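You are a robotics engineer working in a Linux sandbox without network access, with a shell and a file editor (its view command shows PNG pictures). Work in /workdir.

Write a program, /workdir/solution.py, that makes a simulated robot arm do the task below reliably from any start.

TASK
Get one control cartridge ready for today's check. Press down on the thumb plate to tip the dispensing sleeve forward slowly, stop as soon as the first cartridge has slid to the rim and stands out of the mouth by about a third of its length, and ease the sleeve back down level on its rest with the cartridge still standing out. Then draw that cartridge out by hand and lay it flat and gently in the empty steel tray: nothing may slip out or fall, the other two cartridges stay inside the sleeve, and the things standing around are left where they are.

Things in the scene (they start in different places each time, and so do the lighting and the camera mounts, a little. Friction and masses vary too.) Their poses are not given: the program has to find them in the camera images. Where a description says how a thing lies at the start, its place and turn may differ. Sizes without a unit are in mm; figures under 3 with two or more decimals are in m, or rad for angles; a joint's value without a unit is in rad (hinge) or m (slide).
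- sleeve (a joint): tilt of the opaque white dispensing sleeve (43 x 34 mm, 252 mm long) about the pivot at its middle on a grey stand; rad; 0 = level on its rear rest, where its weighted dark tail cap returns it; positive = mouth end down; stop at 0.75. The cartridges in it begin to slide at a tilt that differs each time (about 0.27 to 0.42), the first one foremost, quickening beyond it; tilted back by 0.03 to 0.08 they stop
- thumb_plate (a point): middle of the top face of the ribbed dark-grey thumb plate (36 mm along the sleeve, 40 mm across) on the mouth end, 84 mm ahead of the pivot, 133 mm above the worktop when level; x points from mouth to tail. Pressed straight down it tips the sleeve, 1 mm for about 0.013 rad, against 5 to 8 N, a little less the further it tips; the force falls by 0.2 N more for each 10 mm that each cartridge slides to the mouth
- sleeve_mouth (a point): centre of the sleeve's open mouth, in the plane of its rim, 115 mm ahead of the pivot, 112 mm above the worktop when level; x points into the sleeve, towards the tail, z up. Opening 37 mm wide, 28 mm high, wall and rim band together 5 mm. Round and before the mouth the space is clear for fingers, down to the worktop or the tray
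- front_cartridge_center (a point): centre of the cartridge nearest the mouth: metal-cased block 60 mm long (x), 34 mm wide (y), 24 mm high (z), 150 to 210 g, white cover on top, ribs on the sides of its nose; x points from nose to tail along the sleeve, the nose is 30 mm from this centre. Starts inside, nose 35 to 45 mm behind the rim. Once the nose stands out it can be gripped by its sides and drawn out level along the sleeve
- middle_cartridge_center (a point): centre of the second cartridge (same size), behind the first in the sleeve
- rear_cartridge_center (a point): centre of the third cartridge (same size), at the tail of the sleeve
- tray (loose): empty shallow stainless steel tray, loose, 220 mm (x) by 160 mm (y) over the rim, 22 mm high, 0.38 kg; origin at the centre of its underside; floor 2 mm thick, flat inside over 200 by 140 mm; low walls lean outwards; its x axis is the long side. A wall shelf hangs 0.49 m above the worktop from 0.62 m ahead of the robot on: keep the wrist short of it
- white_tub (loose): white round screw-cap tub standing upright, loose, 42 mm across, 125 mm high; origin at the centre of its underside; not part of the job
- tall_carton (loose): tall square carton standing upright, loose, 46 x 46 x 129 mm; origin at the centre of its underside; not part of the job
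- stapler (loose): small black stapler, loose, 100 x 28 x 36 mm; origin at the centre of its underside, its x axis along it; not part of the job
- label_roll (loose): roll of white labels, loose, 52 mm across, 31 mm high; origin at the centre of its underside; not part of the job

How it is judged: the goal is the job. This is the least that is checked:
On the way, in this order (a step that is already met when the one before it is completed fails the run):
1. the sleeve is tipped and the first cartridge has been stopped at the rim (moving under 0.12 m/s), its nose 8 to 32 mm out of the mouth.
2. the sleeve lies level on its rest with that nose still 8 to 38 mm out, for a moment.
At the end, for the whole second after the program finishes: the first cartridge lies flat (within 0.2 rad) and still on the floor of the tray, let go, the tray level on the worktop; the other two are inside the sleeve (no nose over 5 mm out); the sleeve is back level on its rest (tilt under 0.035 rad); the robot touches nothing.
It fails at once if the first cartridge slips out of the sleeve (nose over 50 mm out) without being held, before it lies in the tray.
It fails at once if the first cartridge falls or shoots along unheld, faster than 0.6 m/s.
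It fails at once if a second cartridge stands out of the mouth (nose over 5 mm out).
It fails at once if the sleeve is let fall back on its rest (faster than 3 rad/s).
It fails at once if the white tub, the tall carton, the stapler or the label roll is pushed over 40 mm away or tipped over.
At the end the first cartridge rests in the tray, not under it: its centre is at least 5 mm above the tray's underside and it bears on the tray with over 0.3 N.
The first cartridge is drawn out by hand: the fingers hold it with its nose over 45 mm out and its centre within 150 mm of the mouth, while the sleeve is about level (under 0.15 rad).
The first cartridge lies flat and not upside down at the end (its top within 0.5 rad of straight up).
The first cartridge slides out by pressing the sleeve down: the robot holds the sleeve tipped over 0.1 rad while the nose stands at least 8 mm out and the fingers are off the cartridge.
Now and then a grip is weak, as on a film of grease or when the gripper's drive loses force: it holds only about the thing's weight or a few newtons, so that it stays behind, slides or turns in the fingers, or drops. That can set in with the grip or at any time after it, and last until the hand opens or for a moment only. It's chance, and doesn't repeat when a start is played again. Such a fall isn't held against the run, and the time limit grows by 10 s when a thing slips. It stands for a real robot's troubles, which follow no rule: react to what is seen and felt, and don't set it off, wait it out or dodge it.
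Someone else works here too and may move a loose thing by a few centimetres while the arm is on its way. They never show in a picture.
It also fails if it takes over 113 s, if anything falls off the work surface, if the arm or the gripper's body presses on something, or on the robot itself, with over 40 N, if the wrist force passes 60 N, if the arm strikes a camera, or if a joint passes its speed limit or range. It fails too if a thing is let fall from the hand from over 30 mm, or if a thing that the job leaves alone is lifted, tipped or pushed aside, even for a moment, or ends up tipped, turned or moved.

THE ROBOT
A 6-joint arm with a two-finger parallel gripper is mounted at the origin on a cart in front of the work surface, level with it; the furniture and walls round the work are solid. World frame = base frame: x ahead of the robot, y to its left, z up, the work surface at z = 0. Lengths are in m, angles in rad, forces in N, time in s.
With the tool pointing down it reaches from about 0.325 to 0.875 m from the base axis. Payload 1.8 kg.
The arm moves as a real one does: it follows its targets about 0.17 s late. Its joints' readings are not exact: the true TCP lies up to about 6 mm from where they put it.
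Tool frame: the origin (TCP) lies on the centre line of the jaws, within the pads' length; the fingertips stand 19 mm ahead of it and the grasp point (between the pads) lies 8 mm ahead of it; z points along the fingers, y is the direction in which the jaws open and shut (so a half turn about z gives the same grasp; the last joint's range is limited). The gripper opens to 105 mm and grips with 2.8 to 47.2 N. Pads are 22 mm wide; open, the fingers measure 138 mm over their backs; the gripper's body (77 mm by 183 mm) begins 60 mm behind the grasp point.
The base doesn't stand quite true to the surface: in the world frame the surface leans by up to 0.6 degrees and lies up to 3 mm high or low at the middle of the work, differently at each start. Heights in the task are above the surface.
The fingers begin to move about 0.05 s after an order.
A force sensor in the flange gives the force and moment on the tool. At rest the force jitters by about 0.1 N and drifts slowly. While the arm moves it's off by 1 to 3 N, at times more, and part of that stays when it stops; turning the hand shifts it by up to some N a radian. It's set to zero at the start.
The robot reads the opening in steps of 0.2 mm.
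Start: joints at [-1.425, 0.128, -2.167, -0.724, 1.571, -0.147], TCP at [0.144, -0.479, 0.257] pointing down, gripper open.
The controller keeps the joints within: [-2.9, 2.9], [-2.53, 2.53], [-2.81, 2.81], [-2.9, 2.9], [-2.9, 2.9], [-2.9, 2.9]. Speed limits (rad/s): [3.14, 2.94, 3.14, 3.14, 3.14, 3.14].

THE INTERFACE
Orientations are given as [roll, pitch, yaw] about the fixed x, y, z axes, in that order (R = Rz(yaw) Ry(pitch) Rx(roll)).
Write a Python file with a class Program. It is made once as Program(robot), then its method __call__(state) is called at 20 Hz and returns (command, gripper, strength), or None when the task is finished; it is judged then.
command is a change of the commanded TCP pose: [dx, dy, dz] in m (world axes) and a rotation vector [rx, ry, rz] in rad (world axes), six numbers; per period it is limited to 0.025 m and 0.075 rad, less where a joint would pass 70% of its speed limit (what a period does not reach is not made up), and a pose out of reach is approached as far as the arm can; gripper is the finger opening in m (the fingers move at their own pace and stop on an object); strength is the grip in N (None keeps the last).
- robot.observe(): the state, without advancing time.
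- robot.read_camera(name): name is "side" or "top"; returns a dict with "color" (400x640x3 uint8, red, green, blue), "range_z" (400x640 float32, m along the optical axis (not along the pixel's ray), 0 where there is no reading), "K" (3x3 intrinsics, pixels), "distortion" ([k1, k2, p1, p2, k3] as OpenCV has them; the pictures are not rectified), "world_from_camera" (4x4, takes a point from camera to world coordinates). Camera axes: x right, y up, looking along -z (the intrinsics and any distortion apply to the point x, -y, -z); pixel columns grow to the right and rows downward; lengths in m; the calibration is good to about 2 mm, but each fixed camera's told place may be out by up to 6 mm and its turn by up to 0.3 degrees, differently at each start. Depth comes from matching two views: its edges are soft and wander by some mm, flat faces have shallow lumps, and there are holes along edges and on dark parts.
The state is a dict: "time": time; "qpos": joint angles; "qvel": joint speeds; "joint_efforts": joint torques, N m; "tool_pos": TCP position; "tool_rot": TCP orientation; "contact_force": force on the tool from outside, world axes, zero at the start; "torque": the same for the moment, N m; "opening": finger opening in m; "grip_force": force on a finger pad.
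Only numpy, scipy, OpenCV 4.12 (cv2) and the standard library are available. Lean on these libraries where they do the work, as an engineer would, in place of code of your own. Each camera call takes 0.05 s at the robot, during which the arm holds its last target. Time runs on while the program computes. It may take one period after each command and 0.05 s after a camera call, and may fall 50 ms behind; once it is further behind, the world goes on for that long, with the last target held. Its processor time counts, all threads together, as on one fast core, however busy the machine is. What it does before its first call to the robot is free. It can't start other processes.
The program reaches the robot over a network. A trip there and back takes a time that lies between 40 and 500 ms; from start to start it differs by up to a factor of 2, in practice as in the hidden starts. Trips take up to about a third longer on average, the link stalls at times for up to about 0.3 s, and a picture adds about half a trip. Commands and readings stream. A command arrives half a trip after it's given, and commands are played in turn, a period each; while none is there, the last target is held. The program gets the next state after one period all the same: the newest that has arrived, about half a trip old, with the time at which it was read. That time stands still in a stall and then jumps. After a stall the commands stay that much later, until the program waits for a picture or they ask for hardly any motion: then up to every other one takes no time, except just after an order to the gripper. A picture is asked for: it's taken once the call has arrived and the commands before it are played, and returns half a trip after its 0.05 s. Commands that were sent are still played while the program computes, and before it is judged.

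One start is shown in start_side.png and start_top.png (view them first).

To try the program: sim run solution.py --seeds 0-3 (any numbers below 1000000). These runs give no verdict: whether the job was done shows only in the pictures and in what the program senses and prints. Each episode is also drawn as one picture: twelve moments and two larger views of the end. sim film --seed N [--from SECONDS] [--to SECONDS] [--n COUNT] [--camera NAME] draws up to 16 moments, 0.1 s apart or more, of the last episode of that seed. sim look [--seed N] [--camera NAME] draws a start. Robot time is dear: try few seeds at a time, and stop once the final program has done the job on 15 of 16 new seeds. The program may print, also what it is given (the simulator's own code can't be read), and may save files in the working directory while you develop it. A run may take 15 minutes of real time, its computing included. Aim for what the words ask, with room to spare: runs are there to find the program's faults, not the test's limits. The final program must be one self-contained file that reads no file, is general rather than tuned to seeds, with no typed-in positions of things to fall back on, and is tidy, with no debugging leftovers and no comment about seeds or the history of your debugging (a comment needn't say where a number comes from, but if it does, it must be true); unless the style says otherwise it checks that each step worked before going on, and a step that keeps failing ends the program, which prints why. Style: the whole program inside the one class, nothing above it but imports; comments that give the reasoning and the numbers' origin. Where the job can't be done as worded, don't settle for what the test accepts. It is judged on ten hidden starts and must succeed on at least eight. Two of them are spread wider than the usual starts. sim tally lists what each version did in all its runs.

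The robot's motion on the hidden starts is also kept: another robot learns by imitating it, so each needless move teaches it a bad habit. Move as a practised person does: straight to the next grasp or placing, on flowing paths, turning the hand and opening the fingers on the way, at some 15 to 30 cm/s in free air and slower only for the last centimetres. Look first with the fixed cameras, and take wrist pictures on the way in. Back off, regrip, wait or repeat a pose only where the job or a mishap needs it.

```bash
cd /workdir; ls -la; sim --help; sim run --help; nproc; python3 -c "import matplotlib; print(1)"
```

View /workdir/start_side.png

View /workdir/start_top.png

```text
total 696
drwxr-xr-x  3 agent agent   4096 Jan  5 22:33 .
drwxr-xr-x 23 root  root    4096 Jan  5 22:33 ..
drwxr-xr-x  2 agent agent   4096 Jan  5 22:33 pics
-rw-r--r--  1 agent agent 416037 Jan  1  1970 start_side.png
-rw-r--r--  1 agent agent 281839 Jan  1  1970 start_top.png
usage: sim [-h] {run,look,film,tally} ...

positional arguments:
  {run,look,film,tally}

options:
  -h, --help            show this help message and exit
usage: sim run [-h] [--seeds SEEDS] [--film] program

positional arguments:
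  program

options:
  -h, --help     show this help message and exit
  --seeds SEEDS
  --film
4
Traceback (most recent call last):
  File "<string>", line 1, in <module>
    import matplotlib; print(1)
    ^^^^^^^^^^^^^^^^^
ModuleNotFoundError: No module named 'matplotlib'
```

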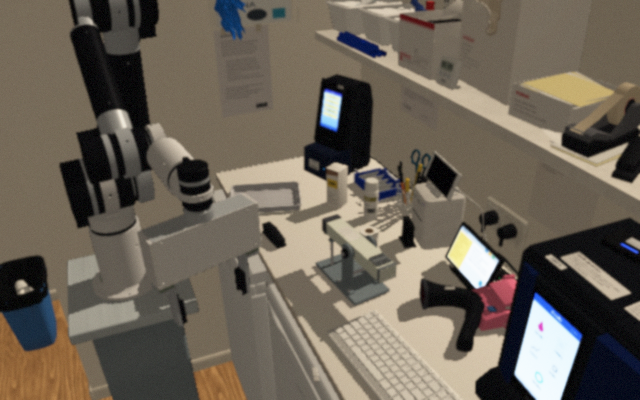

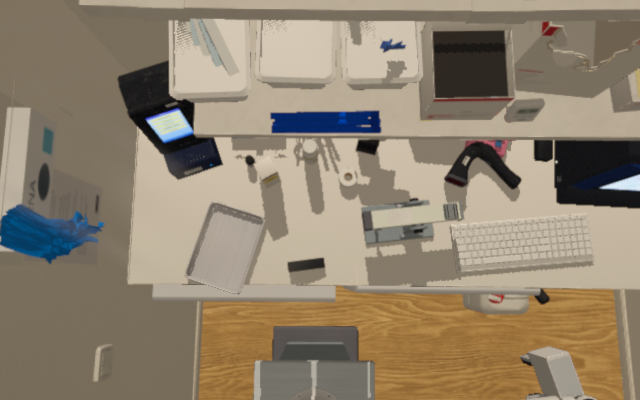

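```bash
cd /workdir; mkdir -p data; cat > cap.py <<'E'
import numpy as np, pickle, time, os
class Program:
    def __init__(s, robot):
        s.r=robot
    def __call__(s, st):
        d={'st':st}
        for n in ('top','side'):
            d[n]=[s.r.read_camera(n) for i in range(3)]
            print(s.r.observe()['time'])
        k=len(os.listdir('/workdir/data'))
        f='/workdir/data/c_%s.pkl'%('%.5f'%d['top'][0]['world_from_camera'][0,3])
        pickle.dump(d,open(f,'wb')); print(f, st)
        return None
E
sim run cap.py --seeds 0-7; ls data pics; sim look --help
```

```text
seed 0: ran (3.52 s)
  peaks (forces smoothed over 0.04 s; joint_speed as a share of its limit): {'wrist_N': 0.01, 'joint_speed': 0.0}
  printed:
    0.9833
    2.1083
    /workdir/data/c_0.37375.pkl {'time': 0.0, 'qpos': array([-1.42471352,  0.1287878 , -2.16787231, -0.72373577,  1.57080219,
           -0.14673837]), 'qvel': array([ 1.96046393e-03, -1.05412529e-03, -3.80177089e-03, -1.76607008e-03,
           -2.86750945e-03,  3.01733527e-05]), 'joint_efforts': array([-2.34452137e-03, -1.63484986e+01,  1.27991165e+01, -3.34563663e+00,
           -1.31835259e-02,  1.96784093e-02]), 'tool_pos': array([ 0.1442458 , -0.47819767,  0.25659983]), 'tool_rot': array([-3.14127571e+00,  2.10429490e-03, -1.27797483e+00]), 'contact_force': array([0., 0., 0.]), 'torque': array([-6.93017145e-05, -9.75097264e-04,  5.89846476e-04]), 'grip_force': 0.0, 'opening': 0.105324}
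seed 1: ran (2.83 s)
  peaks (forces smoothed over 0.04 s; joint_speed as a share of its limit): {'wrist_N': 0.01, 'joint_speed': 0.0}
  printed:
    0.6583
    1.4417
    /workdir/data/c_0.38487.pkl {'time': 0.0, 'qpos': array([-1.42470209,  0.12880856, -2.16789427, -0.72375371,  1.57080281,
           -0.14669089]), 'qvel': array([-0.00086863,  0.00059058, -0.0026041 , -0.00031204,  0.0037649 ,
            0.00290741]), 'joint_efforts': array([  0.18737179, -16.51551274,  19.34662483,  -3.33440837,
             0.04904322,   0.04598518]), 'tool_pos': array([ 0.14425053, -0.47819017,  0.25658348]), 'tool_rot': array([-3.14127158e+00,  2.12871830e-03, -1.27801087e+00]), 'contact_force': array([0., 0., 0.]), 'torque': array([0.01130193, 0.00753419, 0.00425869]), 'grip_force': 0.0, 'opening': 0.105324}
seed 2: ran (3.53 s)
  peaks (forces smoothed over 0.04 s; joint_speed as a share of its limit): {'wrist_N': 0.01, 'joint_speed': 0.0}
  printed:
    0.9833
    2.1167
    /workdir/data/c_0.35704.pkl {'time': 0.0, 'qpos': array([-1.42466982,  0.12880389, -2.16788636, -0.7237375 ,  1.57078875,
           -0.146676  ]), 'qvel': array([-0.00135407, -0.00151763,  0.00234247,  0.00168215,  0.00224136,
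           -0.00299554]), 'joint_efforts': array([-4.18894526e-02, -1.64338731e+01,  1.93964222e+01, -3.34694918e+00,
           -1.07477723e-02, -3.57670355e-02]), 'tool_pos': array([ 0.14426324, -0.47818606,  0.256586  ]), 'tool_rot': array([-3.14128498e+00,  2.13438011e-03, -1.27799348e+00]), 'contact_force': array([0., 0., 0.]), 'torque': array([-0.0001735 ,  0.00164192,  0.00123816]), 'grip_force': 0.0, 'opening': 0.105324}
seed 3: ran (3.26 s)
  peaks (forces smoothed over 0.04 s; joint_speed as a share of its limit): {'wrist_N': 0.01, 'joint_speed': 0.0}
  printed:
    0.825
    1.8667
    /workdir/data/c_0.36071.pkl {'time': 0.0, 'qpos': array([-1.42468387,  0.12880526, -2.16790072, -0.72373971,  1.57083595,
           -0.14670016]), 'qvel': array([-1.79510127e-03,  1.72015304e-03,  4.77178721e-04,  4.78493932e-05,
           -5.16993677e-04, -1.94584604e-03]), 'joint_efforts': array([-1.78704922e-01, -1.66155130e+01,  1.93170279e+01, -3.28770823e+00,
            6.06583608e-03, -7.32366445e-03]), 'tool_pos': array([ 0.14426493, -0.4781813 ,  0.2565794 ]), 'tool_rot': array([-3.14123626e+00,  2.14084460e-03, -1.27798338e+00]), 'contact_force': array([0., 0., 0.]), 'torque': array([-0.00889738,  0.00139358,  0.0067827 ]), 'grip_force': 0.0, 'opening': 0.105324}
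seed 4: ran (3.68 s)
  peaks (forces smoothed over 0.04 s; joint_speed as a share of its limit): {'wrist_N': 0.01, 'joint_speed': 0.0}
  printed:
    1.15
    2.2333
    /workdir/data/c_0.38368.pkl {'time': 0.0, 'qpos': array([-1.42469645,  0.12881072, -2.16788689, -0.72372489,  1.57080782,
           -0.1467016 ]), 'qvel': array([-0.00039139,  0.00098615, -0.0009781 , -0.00264137, -0.00175767,
            0.0008574 ]), 'joint_efforts': array([  0.14015337, -16.6300999 ,  12.72876854,  -3.32142364,
            -0.04709138,  -0.02703373]), 'tool_pos': array([ 0.14425381, -0.47818654,  0.25657983]), 'tool_rot': array([-3.14126314e+00,  2.15133697e-03, -1.27799451e+00]), 'contact_force': array([0., 0., 0.]), 'torque': array([ 0.00157833, -0.002952  ,  0.01381389]), 'grip_force': 0.0, 'opening': 0.105324}
seed 5: ran (3.55 s)
  peaks (forces smoothed over 0.04 s; joint_speed as a share of its limit): {'wrist_N': 0.01, 'joint_speed': 0.0}
  printed:
    1.1167
    2.1
    /workdir/data/c_0.35016.pkl {'time': 0.0, 'qpos': array([-1.42468648,  0.12878335, -2.16789731, -0.72376683,  1.57081464,
           -0.14672378]), 'qvel': array([ 1.08063294e-03,  3.98588485e-03, -2.27129686e-03, -2.83786739e-03,
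            1.09763381e-03,  7.35326329e-05]), 'joint_efforts': array([ -0.02944276, -16.52239699,  19.36003238,  -3.30608963,
            -0.06649162,   0.02282266]), 'tool_pos': array([ 0.14426057, -0.47818942,  0.25659726]), 'tool_rot': array([-3.14126496e+00,  2.09207467e-03, -1.27796237e+00]), 'contact_force': array([0., 0., 0.]), 'torque': array([-0.01329436, -0.00467577, -0.00113419]), 'grip_force': 0.0, 'opening': 0.105324}
seed 6: ran (3.64 s)
  peaks (forces smoothed over 0.04 s; joint_speed as a share of its limit): {'wrist_N': 0.01, 'joint_speed': 0.0}
  printed:
    0.95
    2.225
    /workdir/data/c_0.36785.pkl {'time': 0.0, 'qpos': array([-1.42471993,  0.12878548, -2.16789445, -0.72374699,  1.57077845,
           -0.14667956]), 'qvel': array([-0.00196547,  0.00323018,  0.00021528, -0.00099038, -0.00109042,
            0.00120501]), 'joint_efforts': array([  0.11578013, -16.55858639,  19.34418856,  -3.27857858,
             0.04497414,   0.02204152]), 'tool_pos': array([ 0.14423711, -0.47819252,  0.25659344]), 'tool_rot': array([-3.14129807e+00,  2.11627620e-03, -1.27804004e+00]), 'contact_force': array([0., 0., 0.]), 'torque': array([ 0.00164433, -0.0088968 ,  0.00613467]), 'grip_force': 0.0, 'opening': 0.105324}
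seed 7: ran (3.54 s)
  peaks (forces smoothed over 0.04 s; joint_speed as a share of its limit): {'wrist_N': 0.01, 'joint_speed': 0.0}
  printed:
    1.0167
    2.15
    /workdir/data/c_0.36806.pkl {'time': 0.0, 'qpos': array([-1.42470501,  0.12880396, -2.16790114, -0.72377389,  1.57081316,
           -0.14671802]), 'qvel': array([-0.00138007,  0.00021852,  0.00027635,  0.00057718,  0.00293852,
           -0.0020696 ]), 'joint_efforts': array([ -0.10977207, -16.405708  ,  19.3619563 ,  -3.2344974 ,
            -0.05121495,  -0.06889492]), 'tool_pos': array([ 0.14425134, -0.47819154,  0.25658681]), 'tool_rot': array([-3.14126390e+00,  2.10948362e-03, -1.27798666e+00]), 'contact_force': array([0., 0., 0.]), 'torque': array([ 0.01048421, -0.00365435, -0.00968011]), 'grip_force': 0.0, 'opening': 0.105324}
8 run
data:
c_0.35016.pkl
c_0.35704.pkl
c_0.36071.pkl
c_0.36785.pkl
c_0.36806.pkl
c_0.37375.pkl
c_0.38368.pkl
c_0.38487.pkl

pics:
usage: sim look [-h] [--seed SEED] [--camera CAMERA]

options:
  -h, --help       show this help message and exit
  --seed SEED
  --camera CAMERA
```

```bash
cd /workdir; i=0; for k in 37375 38487 35704 36071 38368 35016 36785 36806; do mv data/c_0.$k.pkl data/s$i.pkl; i=$((i+1)); done
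cat > v.py <<'E'
import pickle,numpy as np,cv2
np.set_printoptions(precision=4,suppress=True)
D=[pickle.load(open(f'data/s{i}.pkl','rb')) for i in range(8)]
for n in('top','side'):
    for d in D[:3]: print(n,d[n][0]['K'],d[n][0]['distortion'],d[n][0]['world_from_camera'],sep='\n')
    im=[d[n][0]['color'][...,::-1] for d in D]
    cv2.imwrite(f'pics/{n}.png',np.vstack([np.hstack(im[i:i+2]) for i in range(0,8,2)]))
E
python3 v.py; ls . pics
```

View /workdir/pics/top.png

View /workdir/pics/side.png

```text
top
[[507.8596   0.     318.9434]
 [  0.     507.8596 201.1047]
 [  0.       0.       1.    ]]
[0.0542 0.     0.     0.     0.    ]
[[ 0.0026  0.9886 -0.1503  0.3737]
 [-1.      0.0021 -0.0038  0.0072]
 [-0.0034  0.1503  0.9886  1.4055]
 [ 0.      0.      0.      1.    ]]
top
[[507.8596   0.     318.9434]
 [  0.     507.8596 201.1047]
 [  0.       0.       1.    ]]
[0.0542 0.     0.     0.     0.    ]
[[-0.0191  0.9928 -0.1179  0.3849]
 [-0.9998 -0.0184  0.0072  0.0051]
 [ 0.005   0.118   0.993   1.3996]
 [ 0.      0.      0.      1.    ]]
top
[[507.8596   0.     318.9434]
 [  0.     507.8596 201.1047]
 [  0.       0.       1.    ]]
[0.0542 0.     0.     0.     0.    ]
[[-0.0291  0.9885 -0.1482  0.357 ]
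 [-0.9995 -0.0309 -0.0096 -0.0131]
 [-0.0141  0.1478  0.9889  1.4261]
 [ 0.      0.      0.      1.    ]]
side
[[531.2277   0.     329.0621]
 [  0.     531.2277 197.5522]
 [  0.       0.       1.    ]]
[-0.1125  0.      0.      0.      0.    ]
[[ 0.9113  0.2187 -0.3488  0.0476]
 [-0.411   0.435  -0.8012 -1.1754]
 [-0.0235  0.8735  0.4863  0.8114]
 [ 0.      0.      0.      1.    ]]
side
[[531.2277   0.     329.0621]
 [  0.     531.2277 197.5522]
 [  0.       0.       1.    ]]
[-0.1125  0.      0.      0.      0.    ]
[[ 0.9167  0.221  -0.3328  0.072 ]
 [-0.3991  0.4716 -0.7863 -1.1654]
 [-0.0168  0.8536  0.5206  0.8429]
 [ 0.      0.      0.      1.    ]]
side
[[531.2277   0.     329.0621]
 [  0.     531.2277 197.5522]
 [  0.       0.       1.    ]]
[-0.1125  0.      0.      0.      0.    ]
[[ 0.9172  0.2048 -0.3418  0.0687]
 [-0.3981  0.4337 -0.8083 -1.1766]
 [-0.0173  0.8775  0.4793  0.8239]
 [ 0.      0.      0.      1.    ]]
.:
cap.py
data
pics
start_side.png
start_top.png
v.py

pics:
side.png
top.png
```

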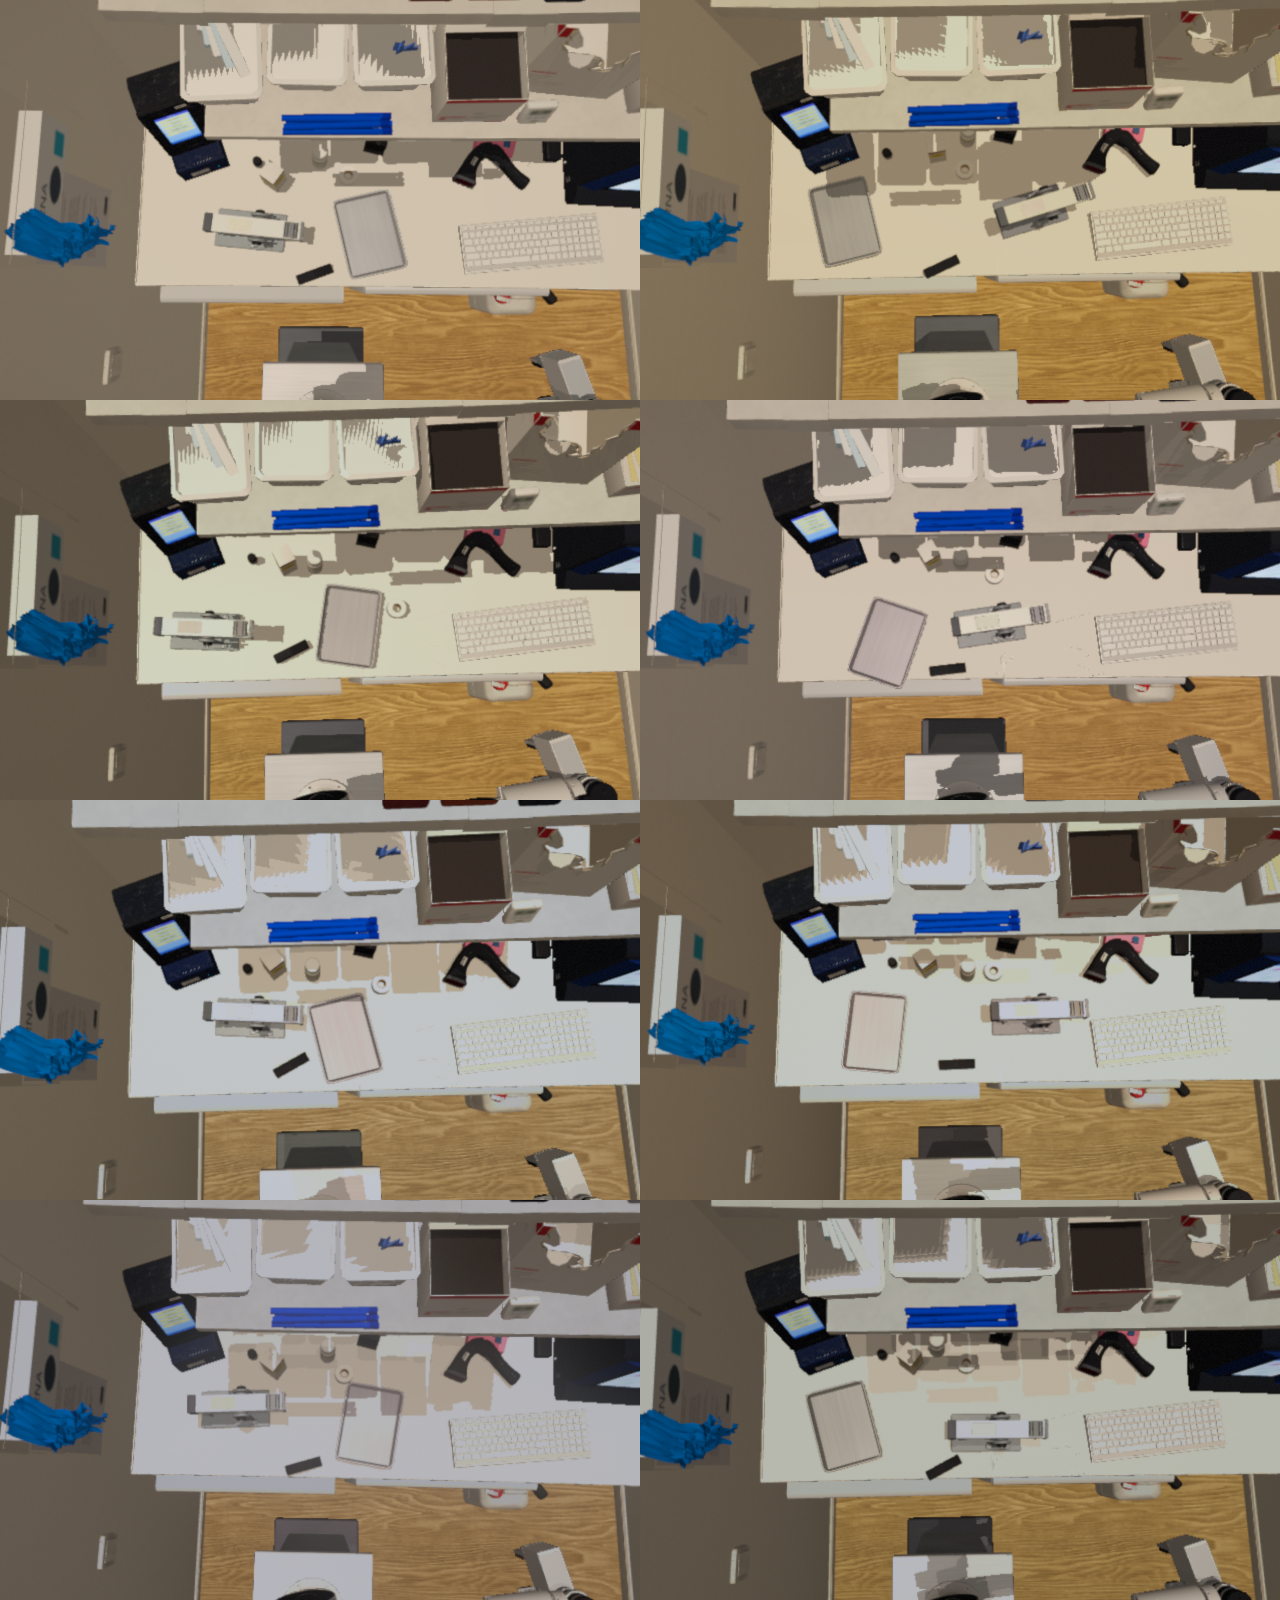

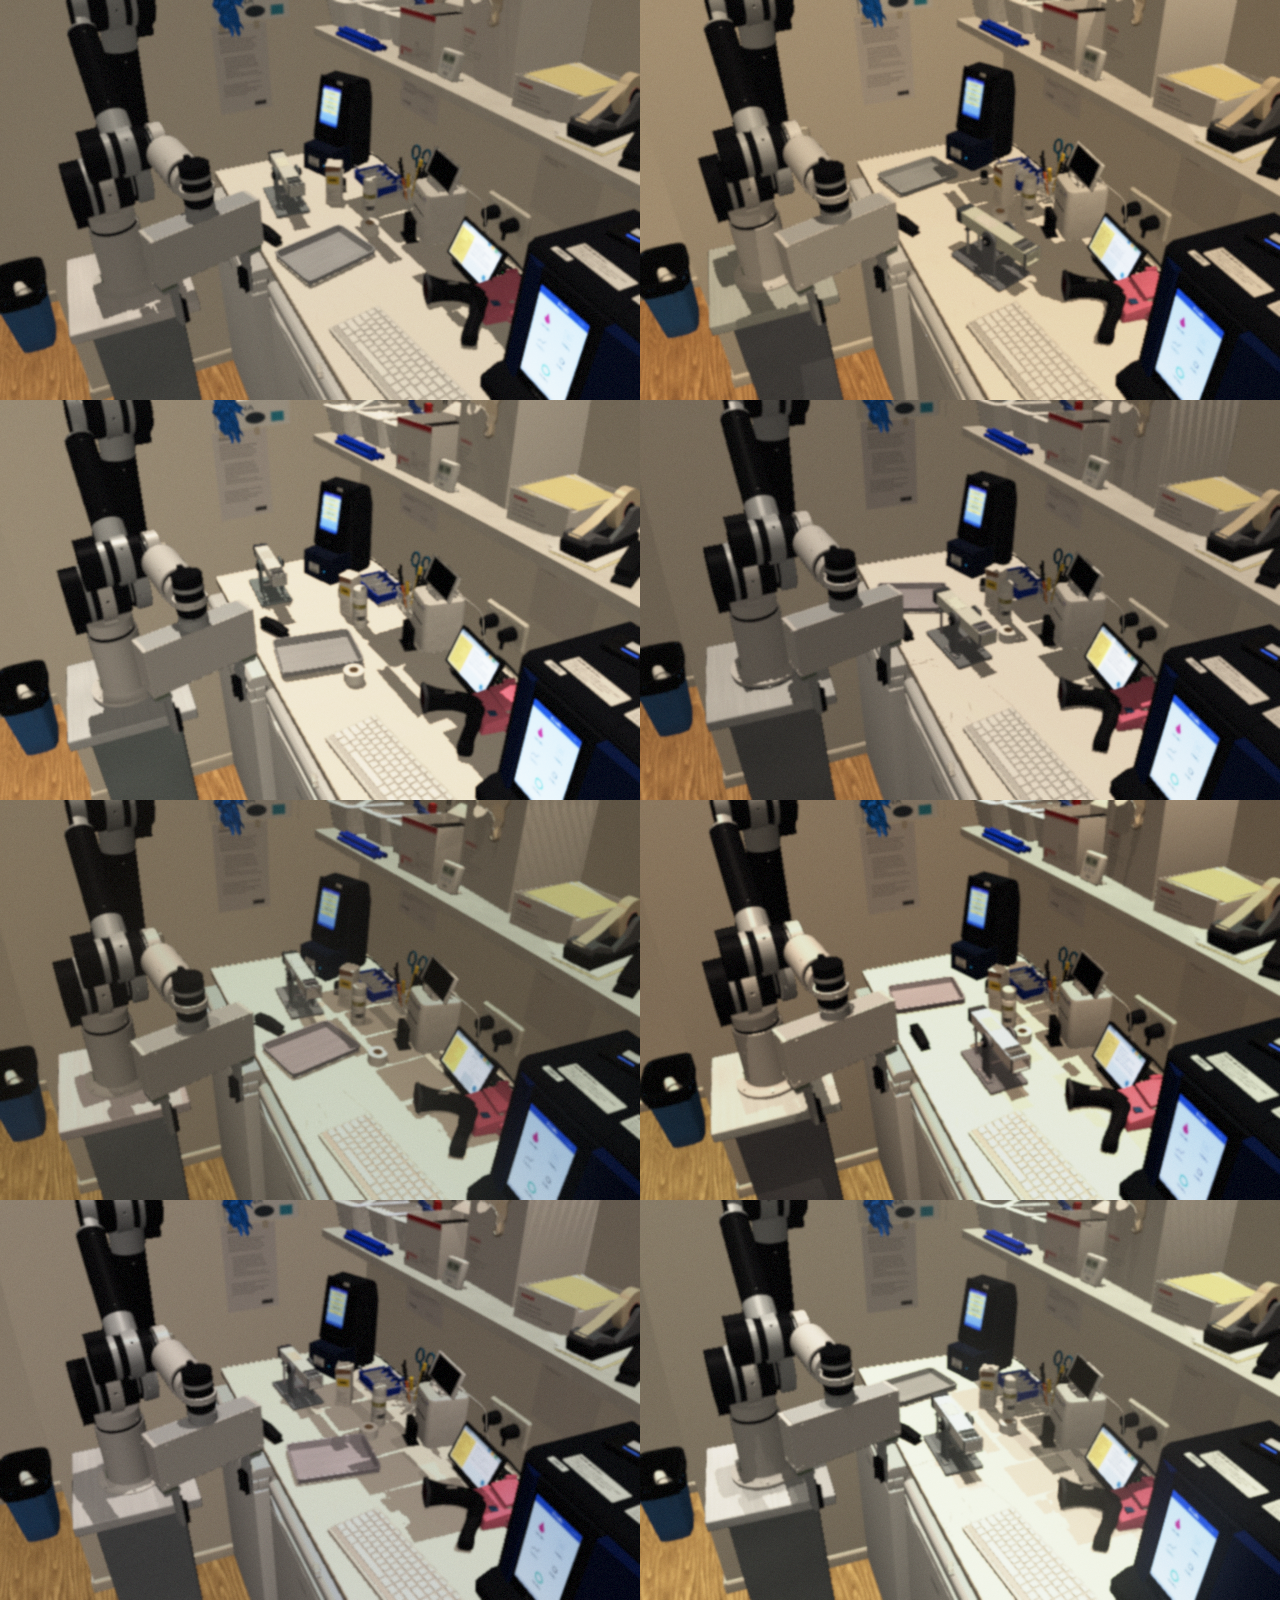

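```bash
cd /workdir; cat > u.py <<'E'
import pickle,numpy as np,cv2
np.set_printoptions(precision=4,suppress=True,linewidth=160)
def cloud(c,z=None):
    u,v=np.meshgrid(np.arange(640.),np.arange(400.))
    n=cv2.undistortPoints(np.stack([u,v],-1).reshape(-1,1,2),c['K'],np.array(c['distortion'])).reshape(400,640,2)
    z=c['range_z'] if z is None else z
    p=np.stack([n[...,0]*z,-n[...,1]*z,-z],-1);T=c['world_from_camera']
    P=p@T[:3,:3].T+T[:3,3];P[z==0]=np.nan
    return P
def proj(c,P):
    T=c['world_from_camera'];p=(np.atleast_2d(P)-T[:3,3])@T[:3,:3]*[1,-1,-1]
    return cv2.projectPoints(p,np.zeros(3),np.zeros(3),c['K'],np.array(c['distortion']))[0][:,0]
def cm(z,a,b):
    o=cv2.applyColorMap((np.clip(np.nan_to_num((z-a)/(b-a)),0,1)*255).astype('u1'),cv2.COLORMAP_TURBO);o[np.isnan(z)]=0;return o
def up(i,k): return cv2.resize(i,None,fx=k,fy=k,interpolation=cv2.INTER_NEAREST)
E
cat > v.py <<'E'
from u import *
D=[pickle.load(open(f'data/s{i}.pkl','rb')) for i in range(8)]
rows=[]
for d in D[:2]:
    c=d['top'][0];P=cloud(c);s=np.s_[150:300,150:480]
    rows+= [up(c['color'][...,::-1][s],4),up(cm(P[...,2],-.01,.15)[s],4)]
    print(np.nanmedian(np.abs(d['top'][0]['range_z']-d['top'][1]['range_z'])[s]))
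cv2.imwrite('pics/a.png',np.vstack(rows[:2]+[up(cm(cloud(D[0]['top'][0])[...,2],-.015,.025)[s],4)]))
rows=[]
for i,(x,y) in zip((0,1,2,5),((290,185),(355,240),(270,175),(355,245))):
    c=D[i]['side'][0];P=cloud(c);s=np.s_[y-45:y+45,x-45:x+45]
    rows.append(np.vstack([up(c['color'][...,::-1][s],5),up(cm(P[...,2],-.01,.15)[s],5)]))
cv2.imwrite('pics/b.png',np.hstack(rows))
E
python3 v.py
```

View /workdir/pics/a.png

View /workdir/pics/b.png

```text
0.0031584501
0.0032311082
```

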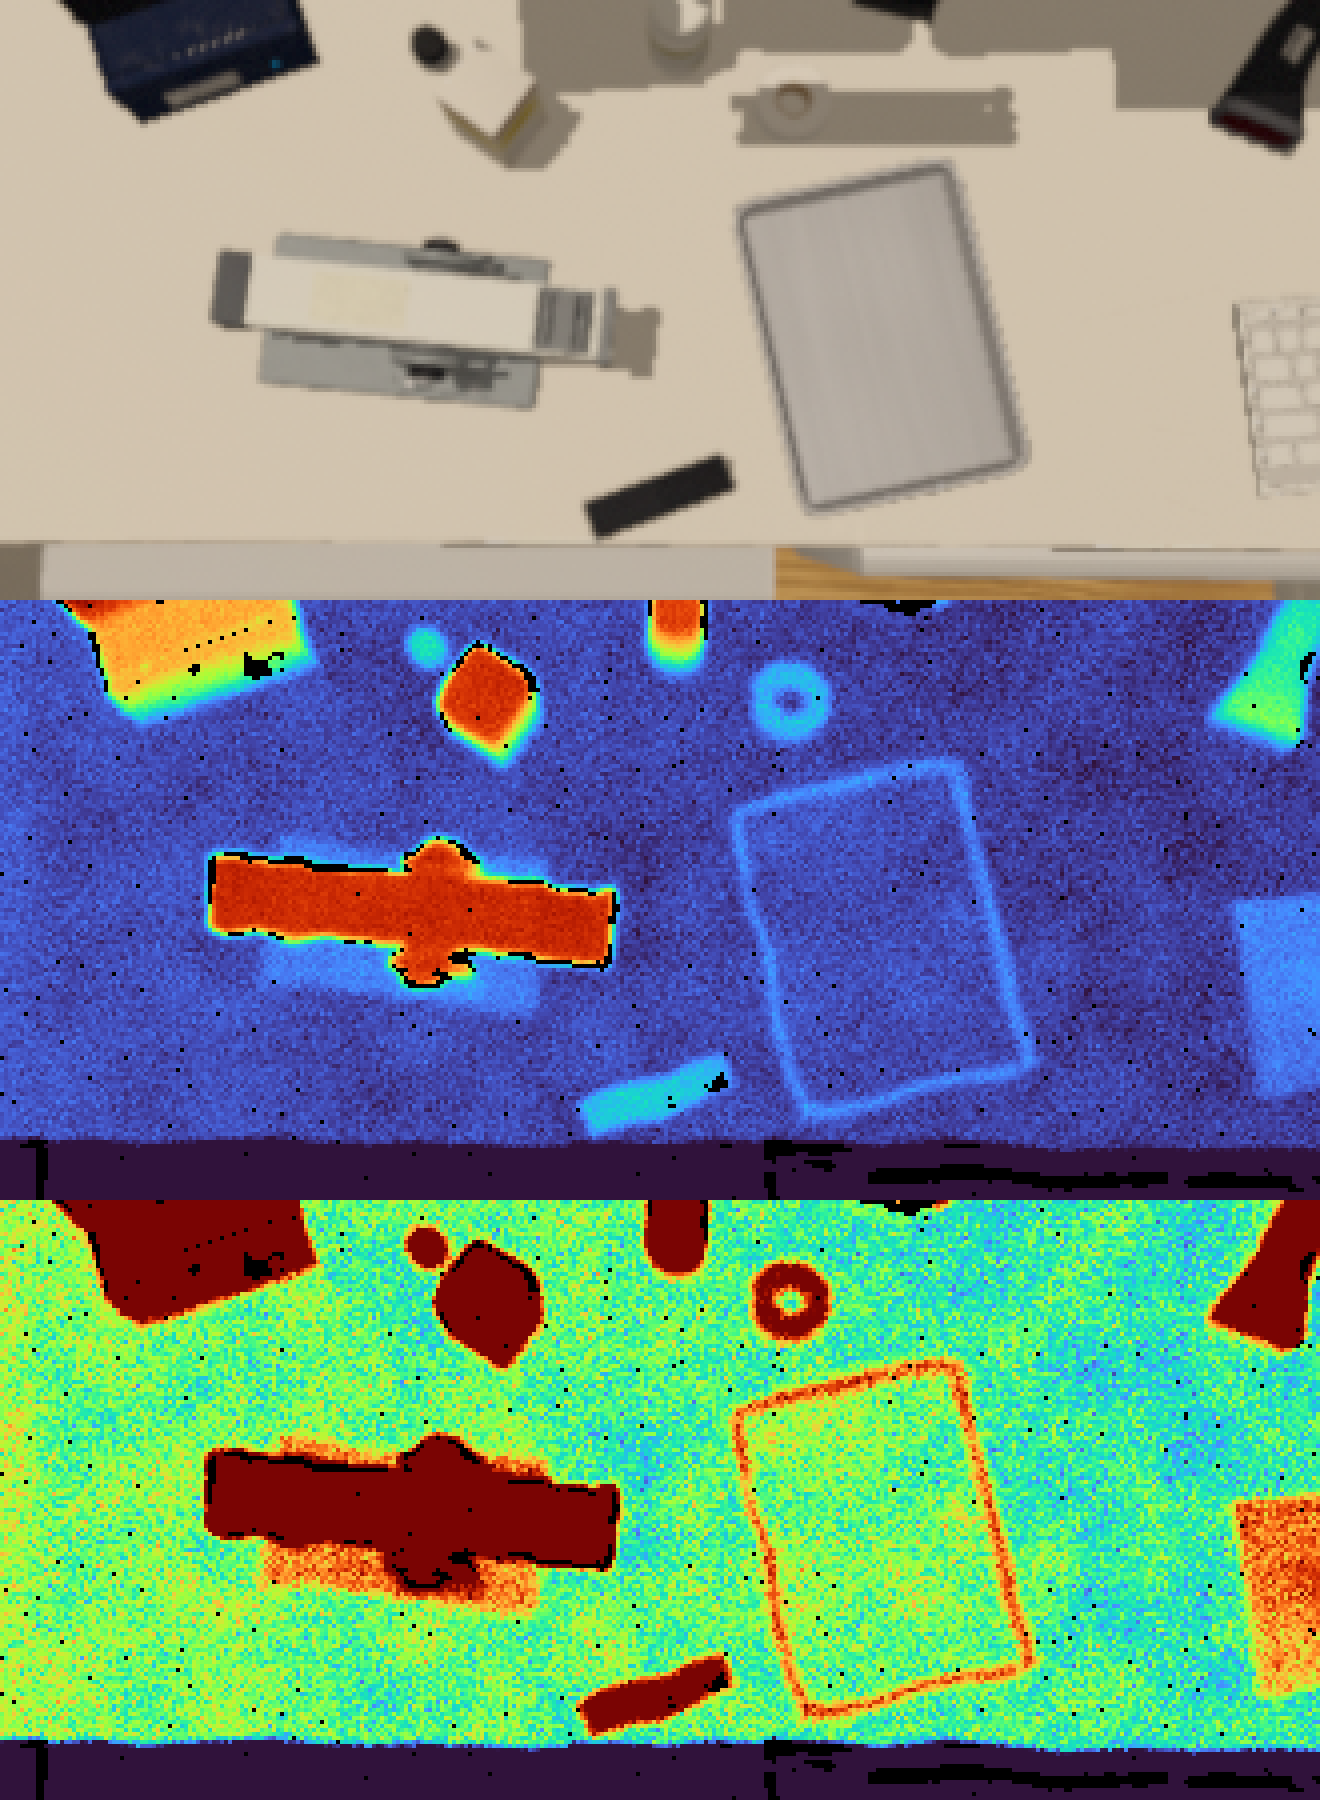

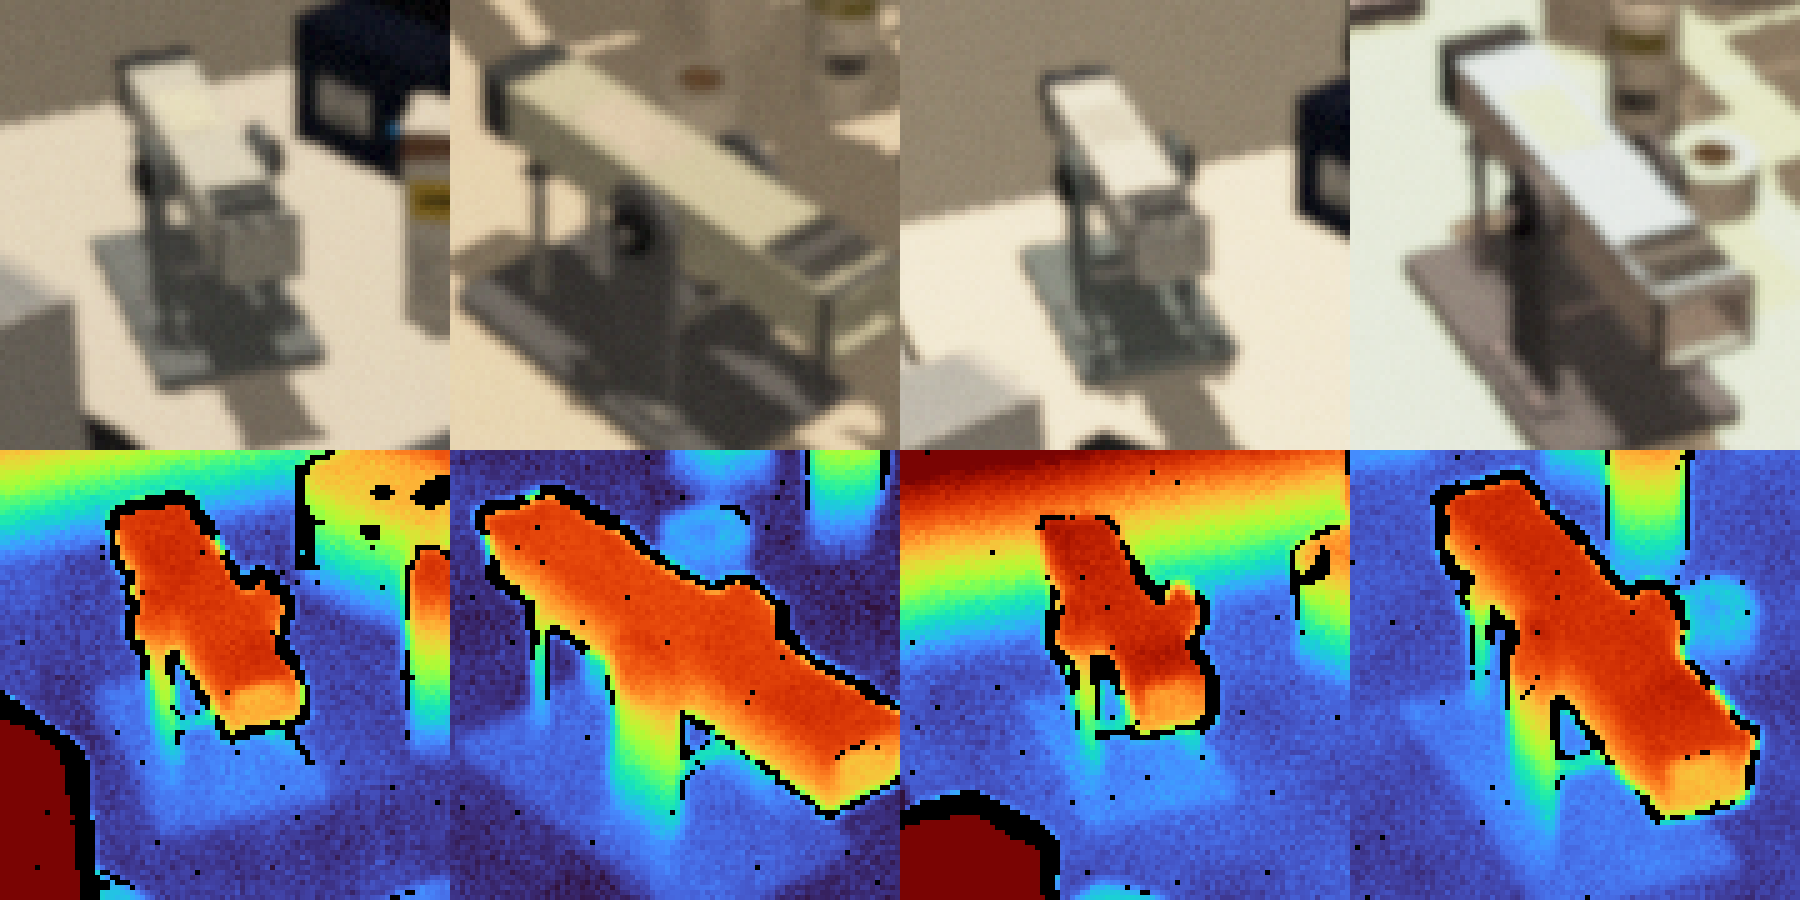

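```bash
cd /workdir; cat > exp1.py <<'E'
import numpy as np, cv2, pickle
from scipy.spatial.transform import Rotation as Rot
from scipy import ndimage as ndi
def rays(c):
    u,v=np.meshgrid(np.arange(640.),np.arange(400.))
    n=cv2.undistortPoints(np.stack([u,v],-1).reshape(-1,1,2),c['K'],np.array(c['distortion'])).reshape(400,640,2)
    return np.stack([n[...,0],-n[...,1],-np.ones((400,640))],-1)@c['world_from_camera'][:3,:3].T
def sleeve(c):
    P=rays(c)*c['range_z'][...,None]+c['world_from_camera'][:3,3]
    w=(P[...,0]>.33)&(P[...,0]<.72)&(abs(P[...,1])<.5)
    Q=P[w&(abs(P[...,2])<.02)][::5];A=np.c_[Q[:,:2],np.ones(len(Q))];k=np.ones(len(Q),bool)
    for i in range(4):
        pl=np.linalg.lstsq(A[k],Q[k,2],rcond=None)[0];k=abs(A@pl-Q[:,2])<.007
    H=P[...,2]-P[...,:2]@pl[:2]-pl[2]
    L,n=ndi.label(ndi.binary_opening(w&(abs(H-.13)<.018)))
    best=None
    for i in range(1,n+1):
        q=P[L==i][:,:2]
        if len(q)<800: continue
        m=q.mean(0);a=np.linalg.svd(q-m,full_matrices=False)[2][0]
        if a[1]>0:a=-a
        s=(q-m)@a;lo,hi=np.percentile(s,[.5,99.5])
        if abs(hi-lo-.25)<.025: best=(m+a*((lo+hi)/2+.011),a,pl);print(best,hi-lo)
    return best
class Program:
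    def __init__(s,r): s.r=r;s.g=s.run();s.f=None
    def log(s,k,v):
        pickle.dump((k,v),s.f);s.f.flush()
    def __call__(s,st):
        s.st=st
        if s.f: s.log('st',dict(st,cmd=s.p.copy()))
        return next(s.g,None)
    def pic(s,n):
        c=s.r.read_camera(n);s.st=s.r.observe();s.log(n,dict(c,st=s.st,cmd=s.p.copy()));return c
    def step(s,p,R=None):
        R=s.R if R is None else R
        c=np.r_[p-s.p,(R*s.R.inv()).as_rotvec()];s.p=np.array(p);s.R=R
        return c,s.o,20
    def move(s,p,R,T):
        p0=s.p;R0=s.R;rv=(R*R0.inv()).as_rotvec();n=int(T*20)
        for i in range(1,n+1):
            u=i/n;u=u*u*(3-2*u);yield s.step(p0+(p-p0)*u,Rot.from_rotvec(rv*u)*R0)
    def wait(s,n):
        for i in range(n): yield s.step(s.p)
    def run(s):
        s.p=s.st['tool_pos'].copy();s.R=Rot.from_euler('xyz',s.st['tool_rot']);s.o=0
        c=s.r.read_camera('top');s.f=open('/workdir/data/e_%.5f.pkl'%c['world_from_camera'][0,3],'wb');s.log('top',dict(c,st=s.st))
        s.pic('side')
        pv,a,pl=sleeve(c);s.log('sl',(pv,a,pl))
        R=Rot.from_euler('xyz',[np.pi,0,np.arctan2(a[1],a[0])])
        xy=pv+a*.088
        yield from s.move(np.r_[xy,.2],R,3)
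        yield from s.move(np.r_[xy,.168],R,.6)
        yield from s.wait(10)
        s.pic('top');s.pic('side')
        f0=s.st['contact_force'][2]
        while s.st['contact_force'][2]-f0<3 and s.p[2]>.13: yield s.step(s.p-[0,0,.0005])
        z0=s.st['tool_pos'][2];print('z0',z0,s.p)
        yield from s.move(np.r_[xy,z0-.016],R,1.)
        yield from s.wait(20)
        s.pic('top')
        while s.p[2]>z0-.04:
            yield s.step(s.p-[0,0,MODE[0]])
            if MODE[1]: s.pic('side')
MODE=(.0002,1)
E
sim run exp1.py --seeds 0-1; sed 's/^MODE=.*/MODE=(.00004,0)/' exp1.py > exp2.py; sim run exp2.py --seeds 2-3; ls -la data pics
```

```text
seed 0: stopped at 24.66 s: the program stopped with an error, or used up its computing time (24.66 s, 0.05 s of it while the program computed)
  peaks (forces smoothed over 0.04 s; joint_speed as a share of its limit): {'wrist_N': 11.82, 'joint_speed': 0.34}
  printed:
    Traceback (most recent call last):
      File "/workdir/exp1.py", line 32, in __call__
        return next(s.g,None)
      File "/workdir/exp1.py", line 64, in run
        if MODE[1]: s.pic('side')
                    ~~~~~^^^^^^^^
      File "/workdir/exp1.py", line 34, in pic
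        c=s.r.read_camera(n);s.st=s.r.observe();s.log(n,dict(c,st=s.st,cmd=s.p.copy()));return c
                                                ~~~~~^^^^^^^^^^^^^^^^^^^^^^^^^^^^^^^^^^
      File "/workdir/exp1.py", line 28, in log
        pickle.dump((k,v),s.f);s.f.flush()
        ~~~~~~~~~~~^^^^^^^^^^^
    OSError: [Errno 27] File too large
    (array([0.50051686, 0.16952788]), array([-0.09042544, -0.99590323]), array([-0.00263343,  0.00518392,  0.00301696])) 0.24698212210177511
    z0 0.152154270374652 [0.49255942 0.0818884  0.147     ]
seed 1: stopped at 20.70 s: the program stopped with an error, or used up its computing time (20.7 s, 0.05 s of it while the program computed)
  peaks (forces smoothed over 0.04 s; joint_speed as a share of its limit): {'wrist_N': 10.74, 'joint_speed': 0.13}
  printed:
    Traceback (most recent call last):
      File "/workdir/exp1.py", line 32, in __call__
        return next(s.g,None)
      File "/workdir/exp1.py", line 64, in run
        if MODE[1]: s.pic('side')
                    ~~~~~^^^^^^^^
      File "/workdir/exp1.py", line 34, in pic
        c=s.r.read_camera(n);s.st=s.r.observe();s.log(n,dict(c,st=s.st,cmd=s.p.copy()));return c
                                                ~~~~~^^^^^^^^^^^^^^^^^^^^^^^^^^^^^^^^^^
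      File "/workdir/exp1.py", line 28, in log
        pickle.dump((k,v),s.f);s.f.flush()
        ~~~~~~~~~~~^^^^^^^^^^^
    OSError: [Errno 27] File too large
    (array([ 0.52846657, -0.23131577]), array([ 0.28038202, -0.9598885 ]), array([-0.0091854 ,  0.00397405,  0.00320604])) 0.24829122149700972
    z0 0.14828810750356783 [ 0.55314019 -0.31578596  0.1435    ]
seed 0 drawn, picture: /workdir/pics/film_10_0.png
seed 1 drawn, picture: /workdir/pics/film_10_1.png
2 run
seed 2: ran (41.89 s)
  peaks (forces smoothed over 0.04 s; joint_speed as a share of its limit): {'wrist_N': 11.66, 'joint_speed': 0.41}
  printed:
    (array([0.490914  , 0.28975368]), array([-0.06751201, -0.99771846]), array([0.00212475, 0.00850753, 0.00068447])) 0.24630431123788976
    z0 0.14948416572924256 [0.48497295 0.20195446 0.144     ]
seed 3: ran (42.02 s)
  peaks (forces smoothed over 0.04 s; joint_speed as a share of its limit): {'wrist_N': 9.2, 'joint_speed': 0.18}
  printed:
    (array([ 0.49798277, -0.11633006]), array([ 0.12978803, -0.99154176]), array([ 0.00537352, -0.00055071, -0.00329267])) 0.24739692788076068
    z0 0.14533221381437436 [ 0.50940412 -0.20358573  0.14      ]
seed 2 drawn, picture: /workdir/pics/film_12_2.png
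seed 3 drawn, picture: /workdir/pics/film_12_3.png
2 run
data:
total 233800
drwxr-xr-x 2 agent agent     4096 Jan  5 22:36 .
drwxr-xr-x 4 agent agent     4096 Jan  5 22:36 ..
-rw-r--r-- 1 agent agent  9562105 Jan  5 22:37 e_0.35704.pkl
-rw-r--r-- 1 agent agent  9568289 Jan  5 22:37 e_0.36071.pkl
-rw-r--r-- 1 agent agent 67108864 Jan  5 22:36 e_0.37375.pkl
-rw-r--r-- 1 agent agent 67108864 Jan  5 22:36 e_0.38487.pkl
-rw-r--r-- 1 agent agent 10755503 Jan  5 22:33 s0.pkl
-rw-r--r-- 1 agent agent 10755503 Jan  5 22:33 s1.pkl
-rw-r--r-- 1 agent agent 10755503 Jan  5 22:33 s2.pkl
-rw-r--r-- 1 agent agent 10755503 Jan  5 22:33 s3.pkl
-rw-r--r-- 1 agent agent 10755503 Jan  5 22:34 s4.pkl
-rw-r--r-- 1 agent agent 10755503 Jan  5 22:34 s5.pkl
-rw-r--r-- 1 agent agent 10755503 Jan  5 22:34 s6.pkl
-rw-r--r-- 1 agent agent 10755503 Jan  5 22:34 s7.pkl

pics:
total 11332
drwxr-xr-x 2 agent agent    4096 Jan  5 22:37 .
drwxr-xr-x 4 agent agent    4096 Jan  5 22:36 ..
-rw-r--r-- 1 agent agent 1513245 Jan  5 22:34 a.png
-rw-r--r-- 1 agent agent  932034 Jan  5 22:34 b.png
-rw-r--r-- 1 agent agent  706295 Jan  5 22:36 film_10_0.png
-rw-r--r-- 1 agent agent  825571 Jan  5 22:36 film_10_1.png
-rw-r--r-- 1 agent agent  782951 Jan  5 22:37 film_12_2.png
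-rw-r--r-- 1 agent agent  761935 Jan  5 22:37 film_12_3.png
-rw-r--r-- 1 agent agent 3574201 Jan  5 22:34 side.png
-rw-r--r-- 1 agent agent 2479811 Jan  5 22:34 top.png
```

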